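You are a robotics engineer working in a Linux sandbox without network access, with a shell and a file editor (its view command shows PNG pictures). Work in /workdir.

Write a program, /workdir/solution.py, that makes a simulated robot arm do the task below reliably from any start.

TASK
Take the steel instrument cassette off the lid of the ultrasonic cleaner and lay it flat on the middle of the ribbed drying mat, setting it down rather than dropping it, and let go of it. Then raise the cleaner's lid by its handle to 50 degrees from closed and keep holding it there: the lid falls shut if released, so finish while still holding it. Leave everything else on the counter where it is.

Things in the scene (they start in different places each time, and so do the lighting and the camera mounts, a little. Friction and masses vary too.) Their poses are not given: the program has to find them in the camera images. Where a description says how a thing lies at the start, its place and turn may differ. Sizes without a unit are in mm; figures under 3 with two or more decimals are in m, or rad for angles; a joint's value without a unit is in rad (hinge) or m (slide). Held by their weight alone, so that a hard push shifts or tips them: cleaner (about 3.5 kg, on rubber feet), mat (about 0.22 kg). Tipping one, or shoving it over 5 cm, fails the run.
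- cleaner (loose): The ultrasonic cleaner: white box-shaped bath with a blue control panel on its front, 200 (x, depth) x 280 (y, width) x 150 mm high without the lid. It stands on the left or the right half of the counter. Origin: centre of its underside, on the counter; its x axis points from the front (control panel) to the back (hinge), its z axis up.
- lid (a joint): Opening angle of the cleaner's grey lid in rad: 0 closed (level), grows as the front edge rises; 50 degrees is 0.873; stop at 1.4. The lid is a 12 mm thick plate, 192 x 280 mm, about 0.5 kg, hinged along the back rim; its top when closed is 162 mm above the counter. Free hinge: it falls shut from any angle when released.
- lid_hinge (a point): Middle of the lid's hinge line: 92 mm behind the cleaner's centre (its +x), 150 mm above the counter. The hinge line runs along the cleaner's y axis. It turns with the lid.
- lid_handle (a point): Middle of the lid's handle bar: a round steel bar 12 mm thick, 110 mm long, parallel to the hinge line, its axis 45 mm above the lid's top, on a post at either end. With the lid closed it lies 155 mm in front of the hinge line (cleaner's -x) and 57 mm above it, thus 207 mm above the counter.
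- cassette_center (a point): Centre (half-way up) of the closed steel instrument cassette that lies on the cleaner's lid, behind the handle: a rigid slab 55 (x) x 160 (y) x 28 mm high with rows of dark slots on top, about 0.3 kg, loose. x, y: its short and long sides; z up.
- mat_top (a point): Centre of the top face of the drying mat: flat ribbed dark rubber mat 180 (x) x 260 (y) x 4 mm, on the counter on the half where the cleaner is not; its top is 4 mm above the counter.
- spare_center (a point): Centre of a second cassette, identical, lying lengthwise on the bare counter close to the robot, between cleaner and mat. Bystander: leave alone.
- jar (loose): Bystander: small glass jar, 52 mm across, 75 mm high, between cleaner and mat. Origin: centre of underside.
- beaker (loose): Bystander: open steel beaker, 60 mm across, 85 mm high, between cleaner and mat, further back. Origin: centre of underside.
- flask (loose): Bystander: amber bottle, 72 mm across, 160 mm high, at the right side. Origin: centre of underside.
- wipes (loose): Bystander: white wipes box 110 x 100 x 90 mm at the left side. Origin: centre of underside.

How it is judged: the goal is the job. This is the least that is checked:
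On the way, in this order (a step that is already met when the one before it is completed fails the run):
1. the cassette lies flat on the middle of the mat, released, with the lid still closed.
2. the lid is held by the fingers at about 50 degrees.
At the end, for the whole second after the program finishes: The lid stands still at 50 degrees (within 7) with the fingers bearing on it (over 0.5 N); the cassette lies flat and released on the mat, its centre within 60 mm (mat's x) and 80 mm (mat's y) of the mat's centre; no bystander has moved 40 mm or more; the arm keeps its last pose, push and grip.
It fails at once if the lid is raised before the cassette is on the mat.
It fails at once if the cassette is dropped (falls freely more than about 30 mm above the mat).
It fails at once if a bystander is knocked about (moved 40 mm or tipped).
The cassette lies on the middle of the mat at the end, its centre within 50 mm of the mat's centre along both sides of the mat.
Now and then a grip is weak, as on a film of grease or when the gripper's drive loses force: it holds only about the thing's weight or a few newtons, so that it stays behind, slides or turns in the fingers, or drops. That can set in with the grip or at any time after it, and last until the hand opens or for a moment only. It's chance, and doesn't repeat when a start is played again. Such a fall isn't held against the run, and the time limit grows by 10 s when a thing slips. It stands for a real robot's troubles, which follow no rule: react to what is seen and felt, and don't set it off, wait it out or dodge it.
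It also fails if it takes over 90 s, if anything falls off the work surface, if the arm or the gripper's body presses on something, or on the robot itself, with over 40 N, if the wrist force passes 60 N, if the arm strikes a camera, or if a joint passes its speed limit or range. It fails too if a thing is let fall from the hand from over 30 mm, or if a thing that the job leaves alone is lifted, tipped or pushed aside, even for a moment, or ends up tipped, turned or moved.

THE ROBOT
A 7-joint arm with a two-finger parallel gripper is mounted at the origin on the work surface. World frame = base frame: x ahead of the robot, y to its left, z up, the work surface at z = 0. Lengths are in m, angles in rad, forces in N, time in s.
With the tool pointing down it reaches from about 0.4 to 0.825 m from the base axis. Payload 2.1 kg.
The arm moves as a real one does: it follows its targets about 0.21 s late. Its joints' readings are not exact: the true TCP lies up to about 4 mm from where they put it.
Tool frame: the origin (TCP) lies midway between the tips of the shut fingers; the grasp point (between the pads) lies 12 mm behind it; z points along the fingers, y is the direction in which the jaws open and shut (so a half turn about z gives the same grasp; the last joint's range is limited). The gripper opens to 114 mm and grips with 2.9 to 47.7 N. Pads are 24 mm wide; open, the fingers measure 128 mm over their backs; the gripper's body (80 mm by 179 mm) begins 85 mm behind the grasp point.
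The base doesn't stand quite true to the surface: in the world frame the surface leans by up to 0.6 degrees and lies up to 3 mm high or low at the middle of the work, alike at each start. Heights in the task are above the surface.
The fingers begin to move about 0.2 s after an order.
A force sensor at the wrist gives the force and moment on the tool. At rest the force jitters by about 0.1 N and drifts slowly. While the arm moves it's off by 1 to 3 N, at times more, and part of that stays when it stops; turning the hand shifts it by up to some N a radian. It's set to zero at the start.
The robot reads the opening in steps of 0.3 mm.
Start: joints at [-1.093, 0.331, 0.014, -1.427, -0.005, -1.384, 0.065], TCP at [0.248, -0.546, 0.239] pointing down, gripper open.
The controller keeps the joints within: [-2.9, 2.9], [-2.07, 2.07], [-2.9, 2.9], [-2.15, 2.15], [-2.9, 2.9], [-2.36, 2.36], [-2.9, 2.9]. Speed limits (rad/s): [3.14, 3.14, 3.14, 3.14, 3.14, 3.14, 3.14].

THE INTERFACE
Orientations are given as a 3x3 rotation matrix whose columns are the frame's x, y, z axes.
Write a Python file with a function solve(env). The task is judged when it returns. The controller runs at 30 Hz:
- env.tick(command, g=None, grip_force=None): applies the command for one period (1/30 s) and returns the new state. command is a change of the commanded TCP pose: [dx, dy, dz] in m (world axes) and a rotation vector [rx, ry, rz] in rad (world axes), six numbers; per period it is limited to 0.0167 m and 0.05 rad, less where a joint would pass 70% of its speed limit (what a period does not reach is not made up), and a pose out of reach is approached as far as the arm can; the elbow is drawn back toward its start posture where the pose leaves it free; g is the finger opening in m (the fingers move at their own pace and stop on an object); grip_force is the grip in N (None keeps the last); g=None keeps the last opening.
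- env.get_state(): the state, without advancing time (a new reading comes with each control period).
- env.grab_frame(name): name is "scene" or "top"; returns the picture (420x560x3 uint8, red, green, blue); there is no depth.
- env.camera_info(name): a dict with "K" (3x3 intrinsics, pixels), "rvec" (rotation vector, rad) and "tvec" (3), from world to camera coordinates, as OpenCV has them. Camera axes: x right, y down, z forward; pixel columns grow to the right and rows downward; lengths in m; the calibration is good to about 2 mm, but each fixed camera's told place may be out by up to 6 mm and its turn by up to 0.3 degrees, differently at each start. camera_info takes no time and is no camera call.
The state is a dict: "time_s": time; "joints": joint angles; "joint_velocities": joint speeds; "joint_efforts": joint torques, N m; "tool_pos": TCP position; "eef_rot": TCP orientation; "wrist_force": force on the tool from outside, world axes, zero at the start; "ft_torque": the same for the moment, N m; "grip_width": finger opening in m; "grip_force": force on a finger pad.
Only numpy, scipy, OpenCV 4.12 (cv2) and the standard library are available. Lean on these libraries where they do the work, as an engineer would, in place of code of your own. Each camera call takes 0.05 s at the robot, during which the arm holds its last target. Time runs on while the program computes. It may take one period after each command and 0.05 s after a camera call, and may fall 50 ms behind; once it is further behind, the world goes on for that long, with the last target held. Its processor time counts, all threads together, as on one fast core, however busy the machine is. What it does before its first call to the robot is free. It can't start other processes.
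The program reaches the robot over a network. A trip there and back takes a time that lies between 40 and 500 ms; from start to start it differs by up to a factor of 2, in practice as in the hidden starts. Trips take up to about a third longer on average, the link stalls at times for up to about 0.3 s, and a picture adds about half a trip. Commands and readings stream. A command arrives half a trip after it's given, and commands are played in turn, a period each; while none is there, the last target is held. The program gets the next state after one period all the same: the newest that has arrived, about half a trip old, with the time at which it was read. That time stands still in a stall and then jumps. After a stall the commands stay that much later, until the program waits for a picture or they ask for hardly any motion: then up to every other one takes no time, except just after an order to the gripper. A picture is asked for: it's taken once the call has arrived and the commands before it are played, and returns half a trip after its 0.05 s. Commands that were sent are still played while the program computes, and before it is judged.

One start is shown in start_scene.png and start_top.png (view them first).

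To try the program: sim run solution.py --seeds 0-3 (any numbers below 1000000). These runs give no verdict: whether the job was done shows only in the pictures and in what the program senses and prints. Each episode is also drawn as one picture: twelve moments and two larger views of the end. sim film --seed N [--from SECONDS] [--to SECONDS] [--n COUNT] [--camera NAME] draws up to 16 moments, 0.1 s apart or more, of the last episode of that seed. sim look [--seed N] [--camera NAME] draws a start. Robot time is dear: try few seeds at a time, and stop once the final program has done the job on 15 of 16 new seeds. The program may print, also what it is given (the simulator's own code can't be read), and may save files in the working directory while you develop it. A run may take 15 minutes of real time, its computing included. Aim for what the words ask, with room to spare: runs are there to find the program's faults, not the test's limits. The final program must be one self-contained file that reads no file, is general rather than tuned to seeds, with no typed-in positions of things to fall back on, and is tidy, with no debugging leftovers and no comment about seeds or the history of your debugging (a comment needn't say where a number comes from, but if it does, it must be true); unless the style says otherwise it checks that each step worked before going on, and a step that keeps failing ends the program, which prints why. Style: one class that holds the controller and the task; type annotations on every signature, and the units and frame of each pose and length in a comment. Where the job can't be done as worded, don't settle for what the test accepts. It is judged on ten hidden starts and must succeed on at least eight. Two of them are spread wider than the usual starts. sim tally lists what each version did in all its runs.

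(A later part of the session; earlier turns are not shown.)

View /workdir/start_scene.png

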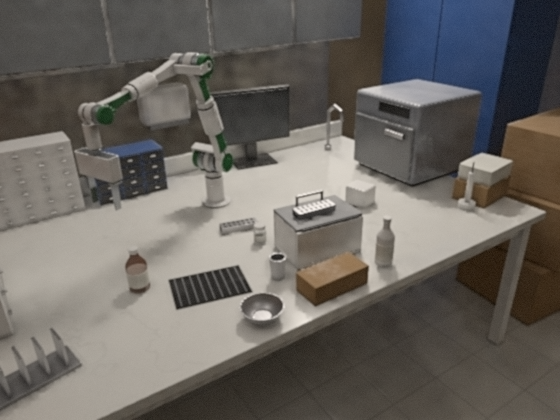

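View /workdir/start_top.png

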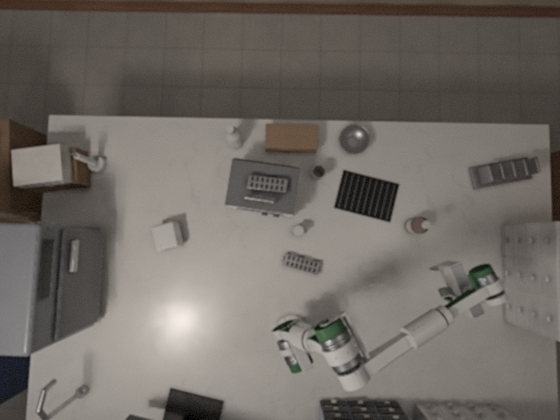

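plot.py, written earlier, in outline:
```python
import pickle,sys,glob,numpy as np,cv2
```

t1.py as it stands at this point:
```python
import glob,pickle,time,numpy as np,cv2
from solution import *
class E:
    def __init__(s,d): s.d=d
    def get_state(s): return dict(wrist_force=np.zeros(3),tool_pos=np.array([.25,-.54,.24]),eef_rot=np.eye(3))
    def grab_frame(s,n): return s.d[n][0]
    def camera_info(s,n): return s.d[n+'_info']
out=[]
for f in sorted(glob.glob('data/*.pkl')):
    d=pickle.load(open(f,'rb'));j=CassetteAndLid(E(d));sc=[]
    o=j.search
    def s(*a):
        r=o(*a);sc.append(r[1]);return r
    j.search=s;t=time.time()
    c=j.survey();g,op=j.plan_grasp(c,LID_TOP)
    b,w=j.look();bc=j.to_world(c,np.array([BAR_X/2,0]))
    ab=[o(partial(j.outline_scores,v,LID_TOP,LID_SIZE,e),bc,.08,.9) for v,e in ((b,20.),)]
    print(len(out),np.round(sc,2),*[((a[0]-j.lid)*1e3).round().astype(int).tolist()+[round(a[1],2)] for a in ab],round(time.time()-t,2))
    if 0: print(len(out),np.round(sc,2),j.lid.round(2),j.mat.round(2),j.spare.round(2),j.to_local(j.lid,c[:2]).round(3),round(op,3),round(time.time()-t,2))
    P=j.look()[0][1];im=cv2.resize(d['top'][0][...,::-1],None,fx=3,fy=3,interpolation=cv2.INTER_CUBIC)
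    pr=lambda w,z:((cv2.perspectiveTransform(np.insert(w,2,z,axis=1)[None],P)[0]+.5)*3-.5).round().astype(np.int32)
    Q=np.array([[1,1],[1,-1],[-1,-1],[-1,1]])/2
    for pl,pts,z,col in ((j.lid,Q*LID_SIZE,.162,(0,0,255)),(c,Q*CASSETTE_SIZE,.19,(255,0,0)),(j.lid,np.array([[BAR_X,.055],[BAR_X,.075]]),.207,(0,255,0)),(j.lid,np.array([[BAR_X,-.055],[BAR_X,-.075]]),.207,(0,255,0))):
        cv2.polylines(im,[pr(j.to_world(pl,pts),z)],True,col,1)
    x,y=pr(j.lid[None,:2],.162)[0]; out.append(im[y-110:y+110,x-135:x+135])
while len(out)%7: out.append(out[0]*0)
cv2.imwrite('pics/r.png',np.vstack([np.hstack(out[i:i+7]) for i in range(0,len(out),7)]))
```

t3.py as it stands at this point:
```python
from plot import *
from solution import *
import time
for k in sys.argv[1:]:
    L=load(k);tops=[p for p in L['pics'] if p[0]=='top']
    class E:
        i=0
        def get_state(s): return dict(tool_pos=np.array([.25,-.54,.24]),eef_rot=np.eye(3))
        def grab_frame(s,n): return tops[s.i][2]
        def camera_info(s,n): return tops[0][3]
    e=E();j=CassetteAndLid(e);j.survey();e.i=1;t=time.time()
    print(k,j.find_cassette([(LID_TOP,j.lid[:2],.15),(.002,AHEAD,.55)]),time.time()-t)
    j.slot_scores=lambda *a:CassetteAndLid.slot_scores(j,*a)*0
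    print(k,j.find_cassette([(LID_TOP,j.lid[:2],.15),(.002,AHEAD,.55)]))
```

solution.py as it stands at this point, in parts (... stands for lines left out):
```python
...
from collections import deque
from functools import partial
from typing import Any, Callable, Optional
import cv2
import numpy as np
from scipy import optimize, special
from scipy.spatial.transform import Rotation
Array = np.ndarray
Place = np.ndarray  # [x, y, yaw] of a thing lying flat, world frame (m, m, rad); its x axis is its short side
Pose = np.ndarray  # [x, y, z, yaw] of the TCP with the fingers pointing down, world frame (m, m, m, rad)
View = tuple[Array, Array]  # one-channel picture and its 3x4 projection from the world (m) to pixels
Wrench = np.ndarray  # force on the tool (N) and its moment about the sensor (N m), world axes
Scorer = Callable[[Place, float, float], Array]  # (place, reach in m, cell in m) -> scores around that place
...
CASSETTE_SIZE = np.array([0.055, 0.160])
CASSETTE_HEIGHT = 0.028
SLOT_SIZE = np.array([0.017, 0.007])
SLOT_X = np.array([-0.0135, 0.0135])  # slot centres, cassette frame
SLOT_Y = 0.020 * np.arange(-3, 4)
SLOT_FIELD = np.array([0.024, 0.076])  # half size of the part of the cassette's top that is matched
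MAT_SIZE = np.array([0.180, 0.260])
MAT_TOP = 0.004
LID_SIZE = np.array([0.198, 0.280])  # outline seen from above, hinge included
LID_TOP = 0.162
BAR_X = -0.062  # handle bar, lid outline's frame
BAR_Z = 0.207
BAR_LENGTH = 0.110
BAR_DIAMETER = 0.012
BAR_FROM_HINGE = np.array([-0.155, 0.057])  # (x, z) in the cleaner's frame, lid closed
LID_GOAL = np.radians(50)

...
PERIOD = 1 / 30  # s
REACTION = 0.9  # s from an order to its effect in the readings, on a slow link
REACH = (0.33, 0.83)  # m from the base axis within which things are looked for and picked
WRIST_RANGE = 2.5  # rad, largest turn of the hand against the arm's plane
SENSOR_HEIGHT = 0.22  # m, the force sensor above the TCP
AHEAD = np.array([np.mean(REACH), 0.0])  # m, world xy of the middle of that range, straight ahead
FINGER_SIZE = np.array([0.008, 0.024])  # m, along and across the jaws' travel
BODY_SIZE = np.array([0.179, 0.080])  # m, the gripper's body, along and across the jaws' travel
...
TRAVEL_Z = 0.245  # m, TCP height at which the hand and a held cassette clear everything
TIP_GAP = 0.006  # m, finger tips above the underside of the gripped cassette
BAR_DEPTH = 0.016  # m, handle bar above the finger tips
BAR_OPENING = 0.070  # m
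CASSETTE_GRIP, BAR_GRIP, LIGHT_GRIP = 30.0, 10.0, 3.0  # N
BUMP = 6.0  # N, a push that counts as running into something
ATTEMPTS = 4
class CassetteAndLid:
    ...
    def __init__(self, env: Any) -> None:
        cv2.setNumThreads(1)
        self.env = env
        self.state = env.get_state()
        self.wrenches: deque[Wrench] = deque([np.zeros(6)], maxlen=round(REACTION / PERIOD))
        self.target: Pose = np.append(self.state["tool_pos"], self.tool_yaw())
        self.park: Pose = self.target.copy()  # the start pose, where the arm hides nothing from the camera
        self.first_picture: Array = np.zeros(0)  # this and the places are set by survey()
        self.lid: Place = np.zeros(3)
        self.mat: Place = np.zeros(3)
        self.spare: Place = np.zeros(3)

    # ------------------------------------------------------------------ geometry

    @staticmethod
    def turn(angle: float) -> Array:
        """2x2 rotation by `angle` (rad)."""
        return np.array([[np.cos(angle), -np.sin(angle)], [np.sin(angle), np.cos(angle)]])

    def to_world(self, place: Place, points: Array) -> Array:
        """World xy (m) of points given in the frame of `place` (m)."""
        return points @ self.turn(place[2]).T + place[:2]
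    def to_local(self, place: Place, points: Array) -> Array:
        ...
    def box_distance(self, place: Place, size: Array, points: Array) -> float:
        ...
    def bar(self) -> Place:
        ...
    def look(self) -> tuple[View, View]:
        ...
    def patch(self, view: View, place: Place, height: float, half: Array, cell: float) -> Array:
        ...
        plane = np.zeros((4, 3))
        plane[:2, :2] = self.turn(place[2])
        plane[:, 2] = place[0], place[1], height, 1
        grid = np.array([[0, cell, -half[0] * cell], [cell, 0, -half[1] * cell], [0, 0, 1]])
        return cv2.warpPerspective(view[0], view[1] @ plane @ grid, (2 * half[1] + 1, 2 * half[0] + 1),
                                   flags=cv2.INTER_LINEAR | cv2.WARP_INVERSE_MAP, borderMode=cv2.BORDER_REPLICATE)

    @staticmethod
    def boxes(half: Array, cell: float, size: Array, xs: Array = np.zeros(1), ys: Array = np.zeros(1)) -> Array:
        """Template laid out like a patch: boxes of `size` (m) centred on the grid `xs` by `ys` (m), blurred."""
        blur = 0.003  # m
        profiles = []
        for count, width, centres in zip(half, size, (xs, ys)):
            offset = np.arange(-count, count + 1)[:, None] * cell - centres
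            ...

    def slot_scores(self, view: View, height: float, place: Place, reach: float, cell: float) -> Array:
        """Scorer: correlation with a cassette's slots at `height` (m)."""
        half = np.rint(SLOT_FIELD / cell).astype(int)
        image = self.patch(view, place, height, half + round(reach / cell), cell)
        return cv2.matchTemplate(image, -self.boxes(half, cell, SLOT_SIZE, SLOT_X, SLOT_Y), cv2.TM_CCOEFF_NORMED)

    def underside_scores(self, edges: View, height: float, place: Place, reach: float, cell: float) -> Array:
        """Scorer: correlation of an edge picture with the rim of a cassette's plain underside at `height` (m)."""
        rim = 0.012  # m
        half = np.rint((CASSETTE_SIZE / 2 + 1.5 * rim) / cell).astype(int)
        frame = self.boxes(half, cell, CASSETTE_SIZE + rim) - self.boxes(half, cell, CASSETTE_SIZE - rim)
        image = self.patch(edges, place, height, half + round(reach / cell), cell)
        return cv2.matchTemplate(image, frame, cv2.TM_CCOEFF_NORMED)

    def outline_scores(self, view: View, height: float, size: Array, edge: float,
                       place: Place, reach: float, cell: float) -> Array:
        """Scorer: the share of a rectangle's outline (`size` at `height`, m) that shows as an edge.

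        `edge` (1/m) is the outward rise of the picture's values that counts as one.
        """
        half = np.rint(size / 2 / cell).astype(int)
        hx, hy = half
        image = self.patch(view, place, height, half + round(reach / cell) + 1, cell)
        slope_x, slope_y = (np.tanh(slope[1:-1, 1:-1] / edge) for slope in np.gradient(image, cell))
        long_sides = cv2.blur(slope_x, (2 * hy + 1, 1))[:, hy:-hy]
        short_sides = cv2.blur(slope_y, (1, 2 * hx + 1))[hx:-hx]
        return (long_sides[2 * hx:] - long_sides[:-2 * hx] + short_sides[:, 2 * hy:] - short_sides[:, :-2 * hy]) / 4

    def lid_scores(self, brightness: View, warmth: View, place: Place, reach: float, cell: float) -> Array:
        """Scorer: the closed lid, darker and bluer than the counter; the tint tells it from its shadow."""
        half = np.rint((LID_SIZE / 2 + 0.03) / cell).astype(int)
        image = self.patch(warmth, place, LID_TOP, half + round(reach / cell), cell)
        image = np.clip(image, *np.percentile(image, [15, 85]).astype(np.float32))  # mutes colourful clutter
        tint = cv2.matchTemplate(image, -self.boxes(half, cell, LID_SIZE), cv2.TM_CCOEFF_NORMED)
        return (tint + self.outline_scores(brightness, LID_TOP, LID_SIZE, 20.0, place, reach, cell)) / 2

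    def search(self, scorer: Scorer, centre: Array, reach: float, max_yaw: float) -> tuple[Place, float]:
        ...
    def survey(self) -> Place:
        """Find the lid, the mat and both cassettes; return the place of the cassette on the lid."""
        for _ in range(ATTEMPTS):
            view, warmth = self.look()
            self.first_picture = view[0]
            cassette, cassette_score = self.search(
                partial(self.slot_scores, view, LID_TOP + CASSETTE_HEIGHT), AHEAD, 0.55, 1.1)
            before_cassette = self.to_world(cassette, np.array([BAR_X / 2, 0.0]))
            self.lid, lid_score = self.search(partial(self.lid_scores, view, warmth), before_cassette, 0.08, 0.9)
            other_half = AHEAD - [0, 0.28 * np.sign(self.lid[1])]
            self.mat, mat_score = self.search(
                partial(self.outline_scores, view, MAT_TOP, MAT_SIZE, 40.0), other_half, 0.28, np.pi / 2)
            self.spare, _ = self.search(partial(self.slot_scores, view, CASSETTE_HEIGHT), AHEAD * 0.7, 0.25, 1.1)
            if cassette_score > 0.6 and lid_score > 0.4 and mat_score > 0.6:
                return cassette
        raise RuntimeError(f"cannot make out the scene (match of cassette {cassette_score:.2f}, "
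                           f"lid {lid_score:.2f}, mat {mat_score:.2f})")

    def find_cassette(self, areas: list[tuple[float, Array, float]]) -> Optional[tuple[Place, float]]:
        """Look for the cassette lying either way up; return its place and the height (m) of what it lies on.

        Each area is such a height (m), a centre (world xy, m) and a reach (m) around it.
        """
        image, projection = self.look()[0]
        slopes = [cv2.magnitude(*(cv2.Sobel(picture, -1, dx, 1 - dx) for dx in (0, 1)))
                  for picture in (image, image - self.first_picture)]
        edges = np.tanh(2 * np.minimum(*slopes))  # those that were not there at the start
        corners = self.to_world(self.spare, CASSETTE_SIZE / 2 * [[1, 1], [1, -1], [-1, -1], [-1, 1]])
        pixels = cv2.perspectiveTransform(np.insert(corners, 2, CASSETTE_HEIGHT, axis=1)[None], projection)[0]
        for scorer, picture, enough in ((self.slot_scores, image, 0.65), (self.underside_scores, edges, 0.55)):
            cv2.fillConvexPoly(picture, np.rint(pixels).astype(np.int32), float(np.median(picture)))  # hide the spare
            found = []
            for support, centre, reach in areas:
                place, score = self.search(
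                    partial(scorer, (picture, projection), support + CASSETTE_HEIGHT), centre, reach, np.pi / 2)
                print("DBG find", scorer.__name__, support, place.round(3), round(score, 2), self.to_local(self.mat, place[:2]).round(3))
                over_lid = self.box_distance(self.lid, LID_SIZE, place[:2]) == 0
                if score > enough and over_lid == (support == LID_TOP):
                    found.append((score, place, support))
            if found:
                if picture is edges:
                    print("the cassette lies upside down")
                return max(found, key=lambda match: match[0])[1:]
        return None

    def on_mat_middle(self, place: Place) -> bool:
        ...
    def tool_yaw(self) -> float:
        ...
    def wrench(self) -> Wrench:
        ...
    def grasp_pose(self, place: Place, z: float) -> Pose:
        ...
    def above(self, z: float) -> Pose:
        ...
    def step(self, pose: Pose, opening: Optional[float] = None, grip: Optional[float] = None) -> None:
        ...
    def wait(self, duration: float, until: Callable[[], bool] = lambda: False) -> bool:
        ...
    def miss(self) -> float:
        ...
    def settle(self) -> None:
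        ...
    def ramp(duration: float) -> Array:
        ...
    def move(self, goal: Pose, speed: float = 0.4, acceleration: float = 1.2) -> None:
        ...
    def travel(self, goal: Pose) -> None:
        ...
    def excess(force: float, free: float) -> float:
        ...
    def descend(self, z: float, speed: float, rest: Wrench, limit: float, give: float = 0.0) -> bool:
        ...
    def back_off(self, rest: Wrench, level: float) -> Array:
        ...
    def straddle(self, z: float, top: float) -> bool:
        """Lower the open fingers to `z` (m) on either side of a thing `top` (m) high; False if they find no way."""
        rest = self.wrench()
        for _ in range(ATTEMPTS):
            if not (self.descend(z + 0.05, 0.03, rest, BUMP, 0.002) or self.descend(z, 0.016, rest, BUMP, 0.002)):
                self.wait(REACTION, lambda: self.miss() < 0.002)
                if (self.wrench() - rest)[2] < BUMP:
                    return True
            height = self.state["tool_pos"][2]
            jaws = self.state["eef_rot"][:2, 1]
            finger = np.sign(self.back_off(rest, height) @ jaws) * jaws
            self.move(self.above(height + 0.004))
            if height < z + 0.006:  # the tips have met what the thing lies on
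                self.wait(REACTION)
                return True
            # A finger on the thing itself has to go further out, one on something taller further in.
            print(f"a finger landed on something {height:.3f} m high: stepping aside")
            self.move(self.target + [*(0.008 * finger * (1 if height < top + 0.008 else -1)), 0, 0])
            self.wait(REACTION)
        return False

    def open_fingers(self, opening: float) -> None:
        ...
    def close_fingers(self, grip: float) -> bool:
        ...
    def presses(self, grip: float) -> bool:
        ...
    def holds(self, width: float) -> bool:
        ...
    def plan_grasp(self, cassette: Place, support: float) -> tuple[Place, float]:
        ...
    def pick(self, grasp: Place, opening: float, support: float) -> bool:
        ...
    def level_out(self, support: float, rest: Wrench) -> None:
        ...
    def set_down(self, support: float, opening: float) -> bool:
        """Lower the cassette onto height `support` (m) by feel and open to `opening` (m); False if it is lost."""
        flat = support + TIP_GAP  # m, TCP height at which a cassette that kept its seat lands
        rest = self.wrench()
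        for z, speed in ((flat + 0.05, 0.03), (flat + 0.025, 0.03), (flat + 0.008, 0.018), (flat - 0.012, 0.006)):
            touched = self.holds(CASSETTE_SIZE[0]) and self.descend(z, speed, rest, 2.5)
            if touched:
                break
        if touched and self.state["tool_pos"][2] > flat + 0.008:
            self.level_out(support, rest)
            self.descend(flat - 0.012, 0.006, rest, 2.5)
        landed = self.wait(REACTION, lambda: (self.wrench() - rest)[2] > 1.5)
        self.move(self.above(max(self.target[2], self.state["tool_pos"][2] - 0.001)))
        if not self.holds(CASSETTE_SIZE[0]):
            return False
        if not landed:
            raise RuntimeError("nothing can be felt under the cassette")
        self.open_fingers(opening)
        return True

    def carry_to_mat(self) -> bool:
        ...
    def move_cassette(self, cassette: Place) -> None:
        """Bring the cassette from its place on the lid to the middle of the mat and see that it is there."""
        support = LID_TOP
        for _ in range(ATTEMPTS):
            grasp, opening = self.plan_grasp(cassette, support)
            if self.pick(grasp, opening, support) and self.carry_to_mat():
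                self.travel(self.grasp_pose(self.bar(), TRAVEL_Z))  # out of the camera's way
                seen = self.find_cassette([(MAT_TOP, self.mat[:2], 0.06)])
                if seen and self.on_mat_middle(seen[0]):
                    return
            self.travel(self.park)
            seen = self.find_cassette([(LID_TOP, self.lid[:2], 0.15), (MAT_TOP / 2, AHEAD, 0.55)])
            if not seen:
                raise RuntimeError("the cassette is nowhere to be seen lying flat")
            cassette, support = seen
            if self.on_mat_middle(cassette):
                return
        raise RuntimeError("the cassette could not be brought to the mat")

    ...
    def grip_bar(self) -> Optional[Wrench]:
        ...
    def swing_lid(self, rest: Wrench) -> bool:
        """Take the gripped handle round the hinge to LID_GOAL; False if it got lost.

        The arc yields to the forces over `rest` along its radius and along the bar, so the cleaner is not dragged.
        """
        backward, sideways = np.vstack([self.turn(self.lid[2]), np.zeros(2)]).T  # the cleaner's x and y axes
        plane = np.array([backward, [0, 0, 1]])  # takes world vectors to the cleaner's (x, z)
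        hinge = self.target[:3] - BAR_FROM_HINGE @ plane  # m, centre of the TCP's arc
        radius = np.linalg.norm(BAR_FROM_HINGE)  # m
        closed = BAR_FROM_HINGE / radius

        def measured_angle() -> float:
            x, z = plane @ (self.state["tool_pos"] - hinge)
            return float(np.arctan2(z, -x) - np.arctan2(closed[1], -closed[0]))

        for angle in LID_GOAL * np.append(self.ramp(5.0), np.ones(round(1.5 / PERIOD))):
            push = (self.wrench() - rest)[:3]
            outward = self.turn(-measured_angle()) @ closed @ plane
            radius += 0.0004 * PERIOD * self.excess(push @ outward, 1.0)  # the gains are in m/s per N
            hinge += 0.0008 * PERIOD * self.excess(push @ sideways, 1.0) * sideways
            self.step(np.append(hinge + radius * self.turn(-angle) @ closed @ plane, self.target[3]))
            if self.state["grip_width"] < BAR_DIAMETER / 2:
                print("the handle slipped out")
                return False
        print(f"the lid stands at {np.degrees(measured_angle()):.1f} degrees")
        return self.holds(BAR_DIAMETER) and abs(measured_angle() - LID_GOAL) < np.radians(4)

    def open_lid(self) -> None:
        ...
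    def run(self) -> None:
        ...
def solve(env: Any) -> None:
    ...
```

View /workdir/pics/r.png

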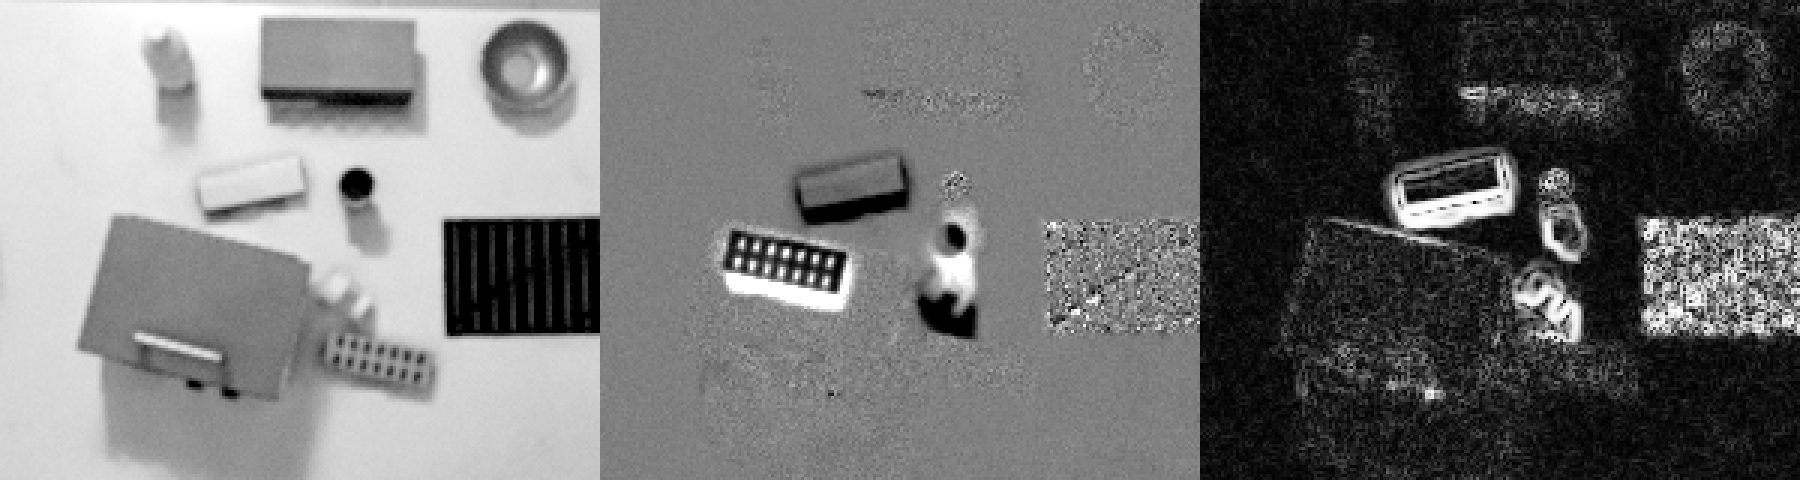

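```bash
cd /workdir; python3 - <<'E'
s=open('solution.py').read()
def R(a,b):
    global s
    assert s.count(a)==1,a
    s=s.replace(a,b)
def B(a,b,new):
    global s
    i=s.index(a);j=s.index(b,i); s=s[:i]+new+s[j:]
B("    def underside_scores","    def outline_scores","")
R("    def lid_scores",'''    def underside_scores(self, change: View, height: float, place: Place, reach: float, cell: float) -> Array:
        """Scorer: in a picture of what has changed, a cassette's plain face at `height` (m) inside its shadow."""
        return self.outline_scores(change, height, CASSETTE_SIZE, -15.0, place, reach, cell)

    def lid_scores''')
R("`edge` (1/m) is the outward rise of the picture's values that counts as one.","`edge` (1/m) is the outward rise of the picture's values that counts as one: negative for a bright thing.")
B("        slopes = [cv2","        corners = self.to_world(self.spare","        change = image - self.first_picture\n")
R("(self.underside_scores, edges, 0.55)","(self.underside_scores, change, 0.55)")
R("picture is edges","picture is change")
B("        for angle in LID_GOAL *","            if self.state[\"grip_width\"] < BAR","""        drift = np.zeros(3)  # m, how far the arc has yielded for good
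        for angle in LID_GOAL * np.append(self.ramp(5.0), np.ones(round(1.5 / PERIOD))):
            push = (self.wrench() - rest)[:3]
            load = np.array([self.excess(push @ axis, 1.0)
                             for axis in (self.turn(-measured_angle()) @ closed @ plane, sideways)])
            drift += [0.0002, 0.0005] * load * PERIOD  # gains in m/s per N
            outward, aside = drift + [0.00015, 0.0003] * load  # gains in m per N
            position = hinge + (radius + outward) * self.turn(-angle) @ closed @ plane + aside * sideways
            self.step(np.append(position, self.target[3]))
""")
R("drift = np.zeros(3)  # m, how far the arc has yielded for good","drift = np.zeros(2)  # m, how far the arc has yielded for good, outward and along the bar")
R("((flat + 0.05, 0.03), (flat + 0.025, 0.03), (flat + 0.008, 0.018), (flat - 0.012, 0.006))","((flat + 0.05, 0.025), (flat + 0.008, 0.025), (flat - 0.012, 0.006))")
open('solution.py','w').write(s)
E
python3 t3.py 5_589 4_122 12_334 11_970 9_589 10_365| grep -v lambda;  cat solution.py wrap.txt > dev.py; sim run dev.py --seeds 200-207
```

```text
DBG find slot_scores 0.162 [ 0.425  0.28  -0.234] 0.35 [-0.086  0.563]
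DBG find slot_scores 0.002 [ 0.517 -0.248 -1.518] 0.48 [-0.018  0.032]
DBG find underside_scores 0.162 [ 0.511  0.204 -0.194] 0.86 [-0.004  0.484]
DBG find underside_scores 0.002 [ 0.01  -0.154  0.619] 0.7 [-0.521  0.148]
the cassette lies upside down
5_589 (array([ 0.51068301,  0.20393184, -0.19416524]), 0.162) 0.42603564262390137
DBG find underside_scores 0.162 [ 0.511  0.204 -0.194] 0.86 [-0.004  0.484]
DBG find underside_scores 0.002 [ 0.01  -0.154  0.619] 0.7 [-0.521  0.148]
the cassette lies upside down
5_589 (array([ 0.51068301,  0.20393184, -0.19416524]), 0.162)
DBG find slot_scores 0.162 [ 0.555  0.297 -0.074] 0.96 [-0.045  0.507]
DBG find slot_scores 0.002 [ 0.471 -0.255  1.377] 0.51 [-0.018 -0.051]
4_122 (array([ 0.55477076,  0.29671002, -0.07373051]), 0.162) 0.23272109031677246
DBG find underside_scores 0.162 [ 0.551  0.291 -0.1  ] 0.59 [-0.047  0.501]
DBG find underside_scores 0.002 [ 0.001 -0.19  -0.781] 0.64 [-0.492 -0.08 ]
the cassette lies upside down
4_122 (array([ 5.51660870e-04, -1.90477095e-01, -7.81232838e-01]), 0.002)
DBG find slot_scores 0.162 [ 0.444  0.513 -1.399] 0.33 [-0.104  0.655]
DBG find slot_scores 0.002 [ 0.446 -0.017  0.199] 0.89 [-0.061  0.127]
12_334 (array([ 0.44638834, -0.0169468 ,  0.1986693 ]), 0.002) 0.24999618530273438
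DBG find underside_scores 0.162 [0.464 0.389 0.108] 0.78 [-0.075  0.533]
DBG find underside_scores 0.002 [ 0.446 -0.02   0.211] 0.79 [-0.06   0.124]
the cassette lies upside down
12_334 (array([ 0.44648542, -0.01964285,  0.21139524]), 0.002)
DBG find slot_scores 0.162 [ 0.586  0.238 -0.089] 0.31 [-0.024  0.383]
DBG find slot_scores 0.002 [ 0.572 -0.14  -0.093] 0.9 [-0.001  0.005]
11_970 (array([ 0.5722852 , -0.14041443, -0.0925876 ]), 0.002) 0.29852819442749023
DBG find underside_scores 0.162 [ 0.534  0.259 -0.168] 0.73 [-0.078  0.398]
DBG find underside_scores 0.002 [ 0.572 -0.14  -0.082] 1.0 [-0.001  0.005]
the cassette lies upside down
11_970 (array([ 0.57196321, -0.14017137, -0.08240127]), 0.002)
DBG find slot_scores 0.162 [0.513 0.294 1.42 ] 0.31 [0.001 0.574]
DBG find slot_scores 0.002 [ 0.539 -0.29   0.054] 0.93 [ 0.001 -0.011]
9_589 (array([ 0.53856363, -0.28985079,  0.05405706]), 0.002) 0.256467342376709
DBG find underside_scores 0.162 [ 0.511  0.206 -0.159] 0.84 [-0.004  0.486]
DBG find underside_scores 0.002 [ 0.539 -0.288  0.041] 1.0 [ 0.002 -0.009]
the cassette lies upside down
9_589 (array([ 0.53912472, -0.28753864,  0.04075396]), 0.002)
DBG find slot_scores 0.162 [ 0.42  -0.288 -0.227] 0.35 [ 0.013 -0.459]
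DBG find slot_scores 0.002 [ 0.528  0.149 -0.281] 0.83 [-0.003 -0.008]
10_365 (array([ 0.52784919,  0.14921005, -0.28116729]), 0.002) 0.24593067169189453
DBG find underside_scores 0.162 [ 0.454 -0.451 -0.311] 0.77 [ 0.091 -0.606]
DBG find underside_scores 0.002 [ 0.527  0.147 -0.26 ] 1.0 [-0.003 -0.011]
the cassette lies upside down
10_365 (array([ 0.52734544,  0.14710877, -0.25973232]), 0.002)
seed 200: ran (43.95 s, 0.38 s of it while the program computed)
  peaks (forces smoothed over 0.04 s; joint_speed as a share of its limit): {'wrist_N': 12.27, 'joint_speed': 0.29}
  printed:
    DBG find slot_scores 0.004 [ 0.496 -0.129 -0.085] 0.67 [-0.006  0.001]
    DBG bar 0.0005189999999999995 6.063742118814512 [ 0.00858472 -0.0005978 ]
    the lid stands at 50.0 degrees
    done: the cassette is on the mat and the lid is held open
    end 41.8917 0.011765999999999999 10.000353679060936 [-5.3  0.6  5.3]
    log 14 542
seed 201: ran (42.75 s, 0.23 s of it while the program computed)
  peaks (forces smoothed over 0.04 s; joint_speed as a share of its limit): {'wrist_N': 13.4, 'joint_speed': 0.29}
  printed:
    DBG find slot_scores 0.004 [ 0.47  -0.29   0.029] 0.81 [0.    0.002]
    DBG bar 0.0003599999999999992 5.8206396980330535 [0.00481993 0.00079992]
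    the lid stands at 50.3 degrees
    done: the cassette is on the mat and the lid is held open
    end 40.7917 0.011765999999999999 10.000761598348618 [-4.3 -1.1  6.1]
    log 13 544
seed 202: ran (42.91 s, 0.3 s of it while the program computed)
  peaks (forces smoothed over 0.04 s; joint_speed as a share of its limit): {'wrist_N': 12.28, 'joint_speed': 0.27}
  printed:
    DBG find slot_scores 0.004 [ 0.451 -0.237  0.204] 0.84 [0.003 0.001]
    DBG bar 0.0 5.785124660708772 [0.00394642 0.00070741]
    the lid stands at 50.3 degrees
    done: the cassette is on the mat and the lid is held open
    end 40.95 0.011765999999999999 10.000739246606827 [-5.  -1.6  6. ]
    log 15 354
seed 203: ran (45.58 s, 0.29 s of it while the program computed)
  peaks (forces smoothed over 0.04 s; joint_speed as a share of its limit): {'wrist_N': 12.49, 'joint_speed': 0.22}
  printed:
    DBG find slot_scores 0.004 [ 0.542 -0.302  0.064] 0.85 [0.002 0.002]
    DBG bar 0.0029039999999999986 5.61133497368855 [0.00431745 0.00066467]
    DBG bar 0.0 2.1458464483433897 [0.00722235 0.00063529]
    the lid stands at 50.1 degrees
    done: the cassette is on the mat and the lid is held open
    end 43.6083 0.011765999999999999 9.992735981941223 [-5.3  0.2  6.3]
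    log 16 832
seed 204: ran (43.72 s, 0.44 s of it while the program computed)
  peaks (forces smoothed over 0.04 s; joint_speed as a share of its limit): {'wrist_N': 10.94, 'joint_speed': 0.32}
  printed:
    DBG find slot_scores 0.004 [ 0.431 -0.249 -0.137] 0.93 [0.006 0.002]
    DBG bar 0.0 1.8170997231422248 [ 0.00221456 -0.0001168 ]
    the lid stands at 50.0 degrees
    done: the cassette is on the mat and the lid is held open
    end 41.6417 0.011765999999999999 10.001552402973175 [-5.6  0.1  5.8]
    log 17 766
seed 205: ran (42.0 s, 0.35 s of it while the program computed)
  peaks (forces smoothed over 0.04 s; joint_speed as a share of its limit): {'wrist_N': 8.96, 'joint_speed': 0.27}
  printed:
    DBG find slot_scores 0.004 [ 0.468 -0.307 -0.236] 0.89 [0.    0.002]
    DBG bar 0.0009959999999999995 5.863595521656462 [0.0059281  0.00049607]
    the lid stands at 50.2 degrees
    done: the cassette is on the mat and the lid is held open
    end 40.2417 0.011765999999999999 10.00084899365902 [-5.8 -0.6  6.6]
    log 18 633
seed 206: ran (43.33 s, 0.24 s of it while the program computed)
  peaks (forces smoothed over 0.04 s; joint_speed as a share of its limit): {'wrist_N': 9.74, 'joint_speed': 0.32}
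  printed:
    DBG find slot_scores 0.004 [ 0.503 -0.289 -0.066] 0.76 [0.001 0.003]
    DBG bar 0.0005189999999999995 6.077176016182479 [6.43125609e-03 1.72043645e-05]
    the lid stands at 50.2 degrees
    done: the cassette is on the mat and the lid is held open
    end 41.3333 0.011765999999999999 9.997949749231339 [-4.9  0.5  6.7]
    log 19 778
seed 207: ran (44.69 s, 0.35 s of it while the program computed)
  peaks (forces smoothed over 0.04 s; joint_speed as a share of its limit): {'wrist_N': 11.81, 'joint_speed': 0.25}
  printed:
    DBG find slot_scores 0.004 [ 0.519 -0.141 -0.118] 0.88 [-0.006 -0.002]
    DBG bar 0.007037999999999999 6.026011775961898 [ 6.38996392e-03 -4.32266335e-05]
    DBG bar 4.19999999999995e-05 1.2300884349399481 [ 1.32342646e-02 -2.68693921e-06]
    the lid stands at 50.0 degrees
    done: the cassette is on the mat and the lid is held open
    end 42.6667 0.011765999999999999 9.99573826789856 [-6.2 -0.3  6.3]
    log 20 975
seed 200 drawn, picture: /workdir/pics/film_73_200.png
seed 201 drawn, picture: /workdir/pics/film_73_201.png
seed 202 drawn, picture: /workdir/pics/film_73_202.png
seed 203 drawn, picture: /workdir/pics/film_73_203.png
seed 204 drawn, picture: /workdir/pics/film_73_204.png
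seed 205 drawn, picture: /workdir/pics/film_73_205.png
seed 206 drawn, picture: /workdir/pics/film_73_206.png
seed 207 drawn, picture: /workdir/pics/film_73_207.png
8 run
```

```bash
cd /workdir; cat > t5.py <<'E'
exec(open('t1.py').read().split("out=[]")[0])
from plot import load
P=[];Q=[]
for f in sorted(glob.glob('data/*.pkl')):
    d=pickle.load(open(f,'rb'));j=CassetteAndLid(E(d));j.survey();v=j.look()[0]
    p=j.patch(v,j.lid,.207,np.array([120,40]),.001).mean(1);P.append(p-p[45:75].mean())
    Q.append(j.patch(v,j.lid,.162,np.array([120,120]),.001).mean(1))
P=np.array(P);print('bar peaks',np.sort(P[:,45:75].argmax(1)+45-120));print(P.mean(0)[45:75].argmax()+45-120)
g=np.gradient(np.mean(Q,0));print('edges',g[:40].argmin()-120,g[200:].argmax()+80)
E
python3 t5.py; python3 plot.py 18_633 17 41
```

View /workdir/pics/plot.png

```text
bar peaks [-75 -64 -64 -62 -61 -61 -61 -61 -60 -60 -60 -60 -60 -59 -59 -59 -59 -59
 -59 -59 -59 -58 -58 -58 -58 -58 -58 -58 -57 -57 -57 -57 -57 -57 -56 -56
 -56 -56 -56 -56 -55 -55 -55 -55 -54 -54 -54 -54 -53 -53 -53 -53]
-58
edges -101 102
```

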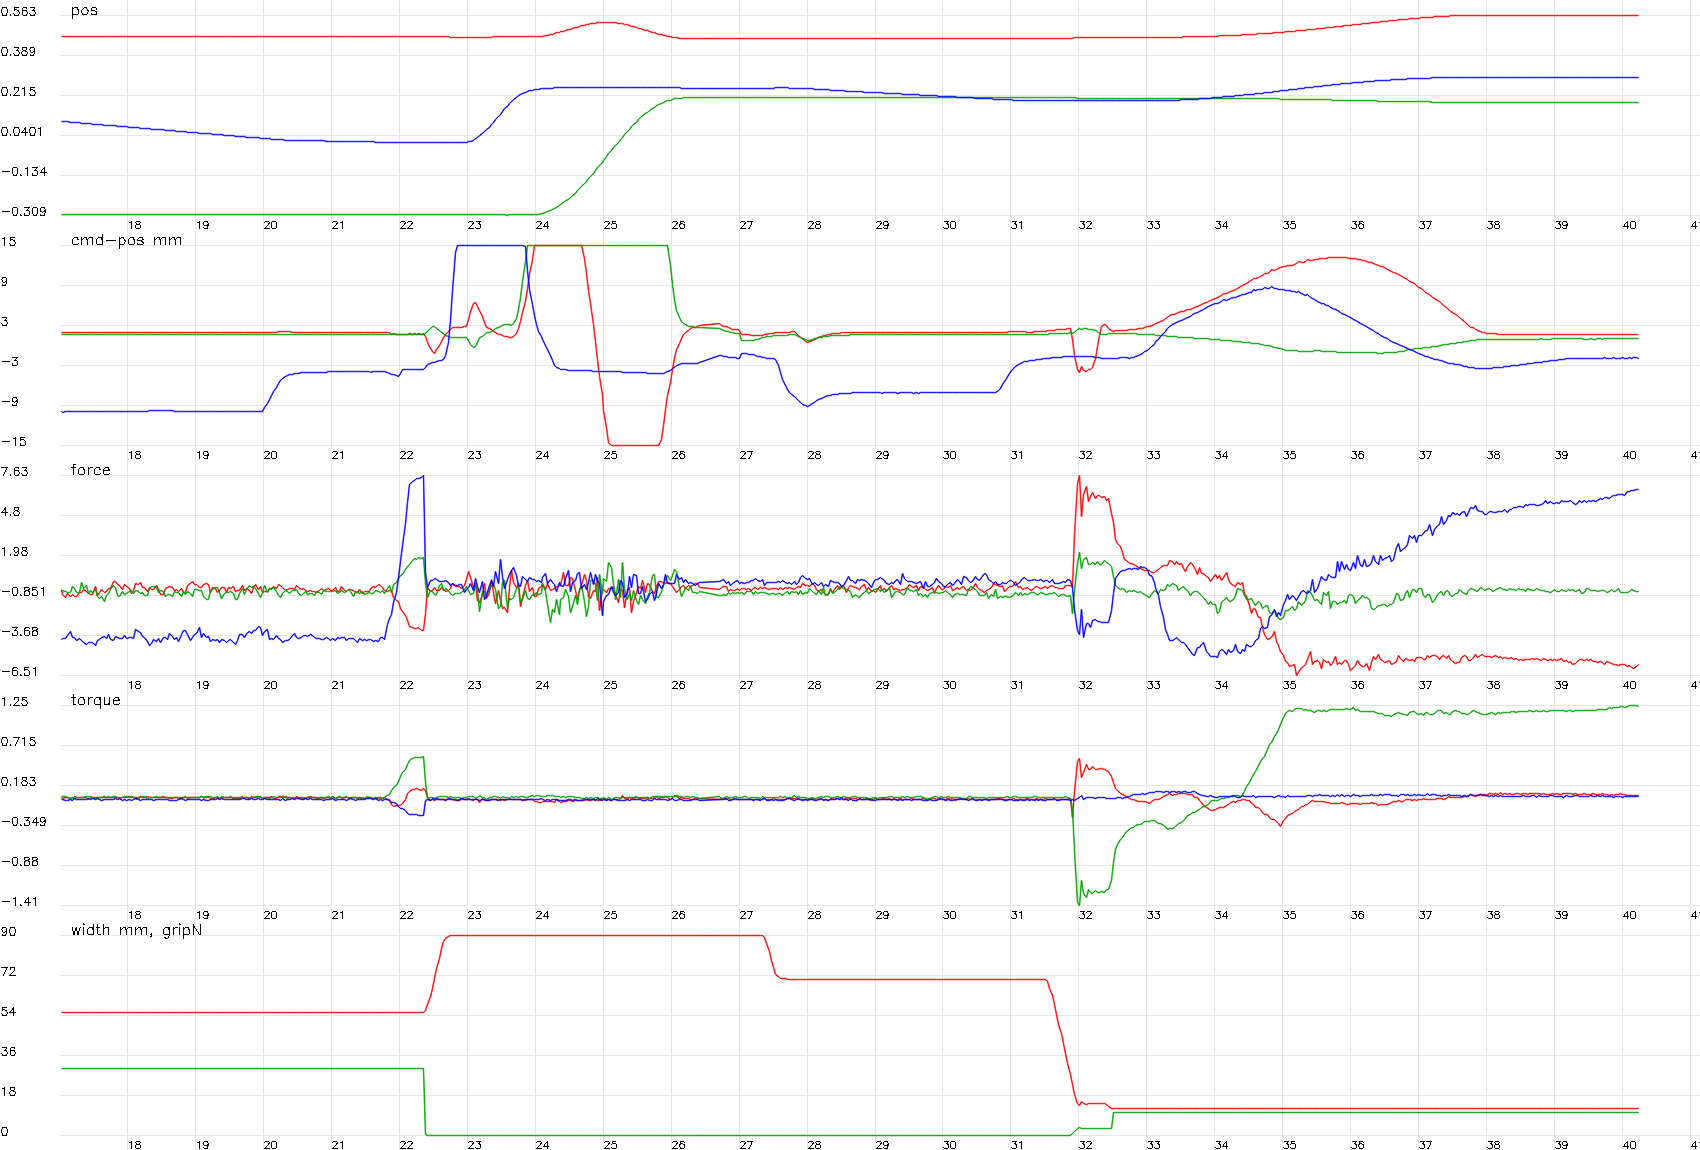

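```bash
cd /workdir; python3 - <<'E'
s=open('solution.py').read()
def R(a,b):
    global s
    assert s.count(a)==1,a
    s=s.replace(a,b)
def B(a,b,new):
    global s
    i=s.index(a);j=s.index(b,i); s=s[:i]+new+s[j:]
R("[0.198, 0.280]","[0.202, 0.280]");R("BAR_X = -0.062","BAR_X = -0.058")
R("drift += [0.0002,","drift += [0.0003,")
R("self.first_picture: Array = np.zeros(0)  # this and the places are set by survey()","self.background: Array = np.zeros(0)  # log brightness without the cassettes; survey() sets it and the places")
R("            self.first_picture = view[0]\n","")
R('''mat_score > 0.6:
''','''mat_score > 0.6:
                with_shadow = CASSETTE_SIZE + 0.05
                view = self.paint_out(view, cassette, with_shadow, LID_TOP + CASSETTE_HEIGHT)
                self.background = self.paint_out(view, self.spare, CASSETTE_SIZE, CASSETTE_HEIGHT)[0]
''')
R('''    @staticmethod
    def boxes(''','''    def paint_out(self, view: View, place: Place, size: Array, height: float) -> View:
        """The view with the rectangle of `size` (m) at `place` and `height` (m) filled in from around it."""
        corners = self.to_world(place, size / 2 * [[1, 1], [1, -1], [-1, -1], [-1, 1]])
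        pixels = cv2.perspectiveTransform(np.insert(corners, 2, height, axis=1)[None], view[1])[0]
        mask = cv2.fillConvexPoly(np.zeros(view[0].shape, np.uint8), np.rint(pixels).astype(np.int32), 1)
        return cv2.inpaint(view[0], mask, 3, cv2.INPAINT_NS), view[1]

    @staticmethod
    def boxes(''')
B("        image, projection = self.look()[0]\n","                print(\"DBG find",'''        view = self.paint_out(self.look()[0], self.spare, CASSETTE_SIZE, CASSETTE_HEIGHT)
        change = view[0] - self.background, view[1]
        for scorer, picture, enough in ((self.slot_scores, view, 0.6), (self.underside_scores, change, 0.7)):
            found = []
            for support, centre, reach in areas:
                place, score = self.search(
                    partial(scorer, picture, support + CASSETTE_HEIGHT), centre, reach, np.pi / 2)
''')
R("the cassette lies upside down","the cassette's slots do not show: it seems to lie upside down")
R('''            seen = self.find_cassette([(LID_TOP, self.lid[:2], 0.15), (MAT_TOP / 2, AHEAD, 0.55)])
''','''            halfway = (self.lid[:2] + self.mat[:2]) / 2
            seen = self.find_cassette([(LID_TOP, self.lid[:2], 0.15), (MAT_TOP / 2, halfway, 0.36)])
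''')
B("        for z, speed in ((flat","        self.move(self.above(max(self.target[2], self.state[\"tool_pos\"][2] - 0.001)))",'''        near, lowest = flat + 0.008, flat - 0.012  # m, the span in which that landing is expected

        def borne() -> bool:
            return bool((self.wrench() - rest)[2] > 2.0)

        while self.holds(CASSETTE_SIZE[0]) and not borne() and self.target[2] > lowest:
            speed = 0.025 if self.target[2] > near else 0.006  # m/s
            self.step(self.above(self.target[2] - speed * PERIOD))
        if not self.holds(CASSETTE_SIZE[0]):
            return False
        if self.state["tool_pos"][2] > near:
            self.level_out(support, rest)
            self.descend(lowest, 0.006, rest, 2.0)
        landed = self.wait(REACTION, borne)
''')
R('''        rest = self.wrench()
        near, lowest = flat + 0.008, flat - 0.012  # m, the span in which that landing is expected
''','''        near, lowest = flat + 0.008, flat - 0.012  # m, the span in which that landing is expected
        rest = self.wrench()
''')
open('solution.py','w').write(s)
E
sed -i 's/\[(LID_TOP,j.lid\[:2\],.15),(.002,AHEAD,.55)\]/[(LID_TOP,j.lid[:2],.15),(.002,(j.lid+j.mat)[:2]\/2,.36)]/' t3.py
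python3 t3.py 5_589 4_122 12_334 11_970 9_589 | grep -v -e lambda -e seems; python3 t5.py; python3 t1.py | awk '{print $3}' | sort | head -3
cat > ang.py <<'E'
from plot import *
from solution import *
from scipy import ndimage
o=[]
for k in sys.argv[1:]:
    L=load(k);top=L['pics'][0];sc=[p for p in L['pics'] if p[0]=='scene'][-1]
    class E:
        def get_state(s): return dict(tool_pos=np.array([.25,-.54,.24]),eef_rot=np.eye(3))
        def grab_frame(s,n): return top[2]
        def camera_info(s,n): return top[3]
    j=CassetteAndLid(E());j.survey();i=sc[3];P=i['K']@np.c_[cv2.Rodrigues(i['rvec'])[0],i['tvec']]
    im=np.log(sc[2].astype(np.float32).mean(2)+8)
    def C(a):
        q=np.array([[0,.012],[-.192,.012],[-.192,.012],[0,.012]])@j.turn(-a).T+[.097,.15]
        w=np.c_[j.to_world(j.lid,np.c_[q[:,0],[.14,.14,-.14,-.14]]),q[:,1]]
        return cv2.perspectiveTransform(w[None],P)[0]
    best=[]
    for a in np.arange(30,70,1.):
        c=C(np.radians(a));pts=[];ns=[]
        for e in range(4):
            p,q=c[e],c[(e+1)%4];n=np.array([q[1]-p[1],p[0]-q[0]]);n/=np.linalg.norm(n);n*=np.sign(n@(p-c.mean(0)))
            pts+=list(np.linspace(p,q,30));ns+=[n]*30
        pts=np.array(pts);ns=np.array(ns)
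        for dx in np.arange(-6,6,.5):
            for dy in np.arange(-6,6,.5):
                f=lambda s:ndimage.map_coordinates(im,(pts+[dx,dy]+s*ns).T[::-1],order=1)
                best.append((np.tanh(abs(f(.7)-f(-.7))*4).mean(),a,dx,dy))
    s,a,dx,dy=max(best);print(k,a,round(s,2))
    big=cv2.resize(sc[2][...,::-1],None,fx=3,fy=3,interpolation=cv2.INTER_CUBIC);c=(C(np.radians(50))+[dx,dy]+.5)*3
    cv2.polylines(big,[c.astype(np.int32)],True,(0,0,255),1);x,y=c.mean(0).astype(int);o.append(big[y-130:y+170,x-200:x+200])
while len(o)%4:o.append(o[0]*0)
cv2.imwrite('pics/a.png',np.vstack([np.hstack(o[i:i+4]) for i in range(0,len(o),4)]))
E
python3 ang.py 13_544 14_542 15_354 16_832 17_766 18_633 19_778 20_975
```

View /workdir/pics/a.png

```text
DBG find slot_scores 0.162 [ 0.425  0.28  -0.229] 0.35 [-0.086  0.563]
DBG find slot_scores 0.002 [ 0.517 -0.248 -1.517] 0.48 [-0.018  0.032]
DBG find underside_scores 0.162 [ 0.527  0.036 -0.584] 0.47 [0.005 0.315]
DBG find underside_scores 0.002 [ 0.562  0.045 -0.843] 0.5 [0.04  0.322]
5_589 None 0.24265789985656738
DBG find underside_scores 0.162 [ 0.527  0.036 -0.584] 0.47 [0.005 0.315]
DBG find underside_scores 0.002 [ 0.562  0.045 -0.843] 0.5 [0.04  0.322]
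5_589 None
DBG find slot_scores 0.162 [ 0.555  0.297 -0.073] 0.96 [-0.045  0.507]
DBG find slot_scores 0.002 [ 0.471 -0.255  1.377] 0.51 [-0.018 -0.051]
4_122 (array([ 0.55479739,  0.29669412, -0.07346018]), 0.162) 0.1431291103363037
DBG find underside_scores 0.162 [ 0.554  0.296 -0.08 ] 0.95 [-0.045  0.506]
DBG find underside_scores 0.002 [ 0.573  0.313 -0.079] 0.74 [-0.03   0.527]
4_122 (array([ 0.55407954,  0.29563006, -0.08040678]), 0.162)
DBG find slot_scores 0.162 [ 0.443  0.513 -1.403] 0.33 [-0.105  0.655]
DBG find slot_scores 0.002 [ 0.446 -0.017  0.2  ] 0.89 [-0.061  0.127]
12_334 (array([ 0.44640167, -0.01692612,  0.19962664]), 0.002) 0.15563082695007324
DBG find underside_scores 0.162 [0.425 0.379 0.134] 0.23 [-0.113  0.52 ]
DBG find underside_scores 0.002 [ 0.446 -0.02   0.212] 0.79 [-0.061  0.124]
12_334 (array([ 0.44631919, -0.01973982,  0.21199452]), 0.002)
DBG find slot_scores 0.162 [ 0.585  0.238 -0.088] 0.32 [-0.024  0.383]
DBG find slot_scores 0.002 [ 0.572 -0.14  -0.092] 0.9 [-0.001  0.005]
11_970 (array([ 0.5722768 , -0.14042978, -0.0924403 ]), 0.002) 0.1516733169555664
DBG find underside_scores 0.162 [0.463 0.4   0.859] 0.58 [-0.162  0.532]
DBG find underside_scores 0.002 [ 0.571 -0.14  -0.091] 1.0 [-0.002  0.005]
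11_970 (array([ 0.57144715, -0.14048986, -0.09139097]), 0.002)
DBG find slot_scores 0.162 [0.513 0.295 1.43 ] 0.31 [0.002 0.574]
DBG find slot_scores 0.002 [ 0.539 -0.29   0.055] 0.93 [ 0.002 -0.011]
9_589 (array([ 0.53863589, -0.28985789,  0.05487944]), 0.002) 0.17325091361999512
DBG find underside_scores 0.162 [0.453 0.249 1.353] 0.73 [-0.06   0.531]
DBG find underside_scores 0.002 [ 0.539 -0.288  0.041] 1.0 [ 0.002 -0.009]
9_589 (array([ 0.53915077, -0.28775319,  0.04104896]), 0.002)
bar peaks [-75 -64 -64 -63 -62 -61 -61 -61 -60 -60 -60 -60 -60 -59 -59 -59 -59 -59
 -59 -59 -59 -58 -58 -58 -58 -58 -58 -58 -58 -57 -57 -57 -57 -57 -57 -56
 -56 -56 -56 -56 -55 -55 -55 -55 -54 -54 -54 -54 -53 -53 -53 -53]
-58
edges -101 102
0.56
0.62
0.65
13_544 51.0 0.75
14_542 50.0 0.67
15_354 51.0 0.75
16_832 50.0 0.77
17_766 52.0 0.64
18_633 53.0 0.55
19_778 51.0 0.65
20_975 49.0 0.5
```

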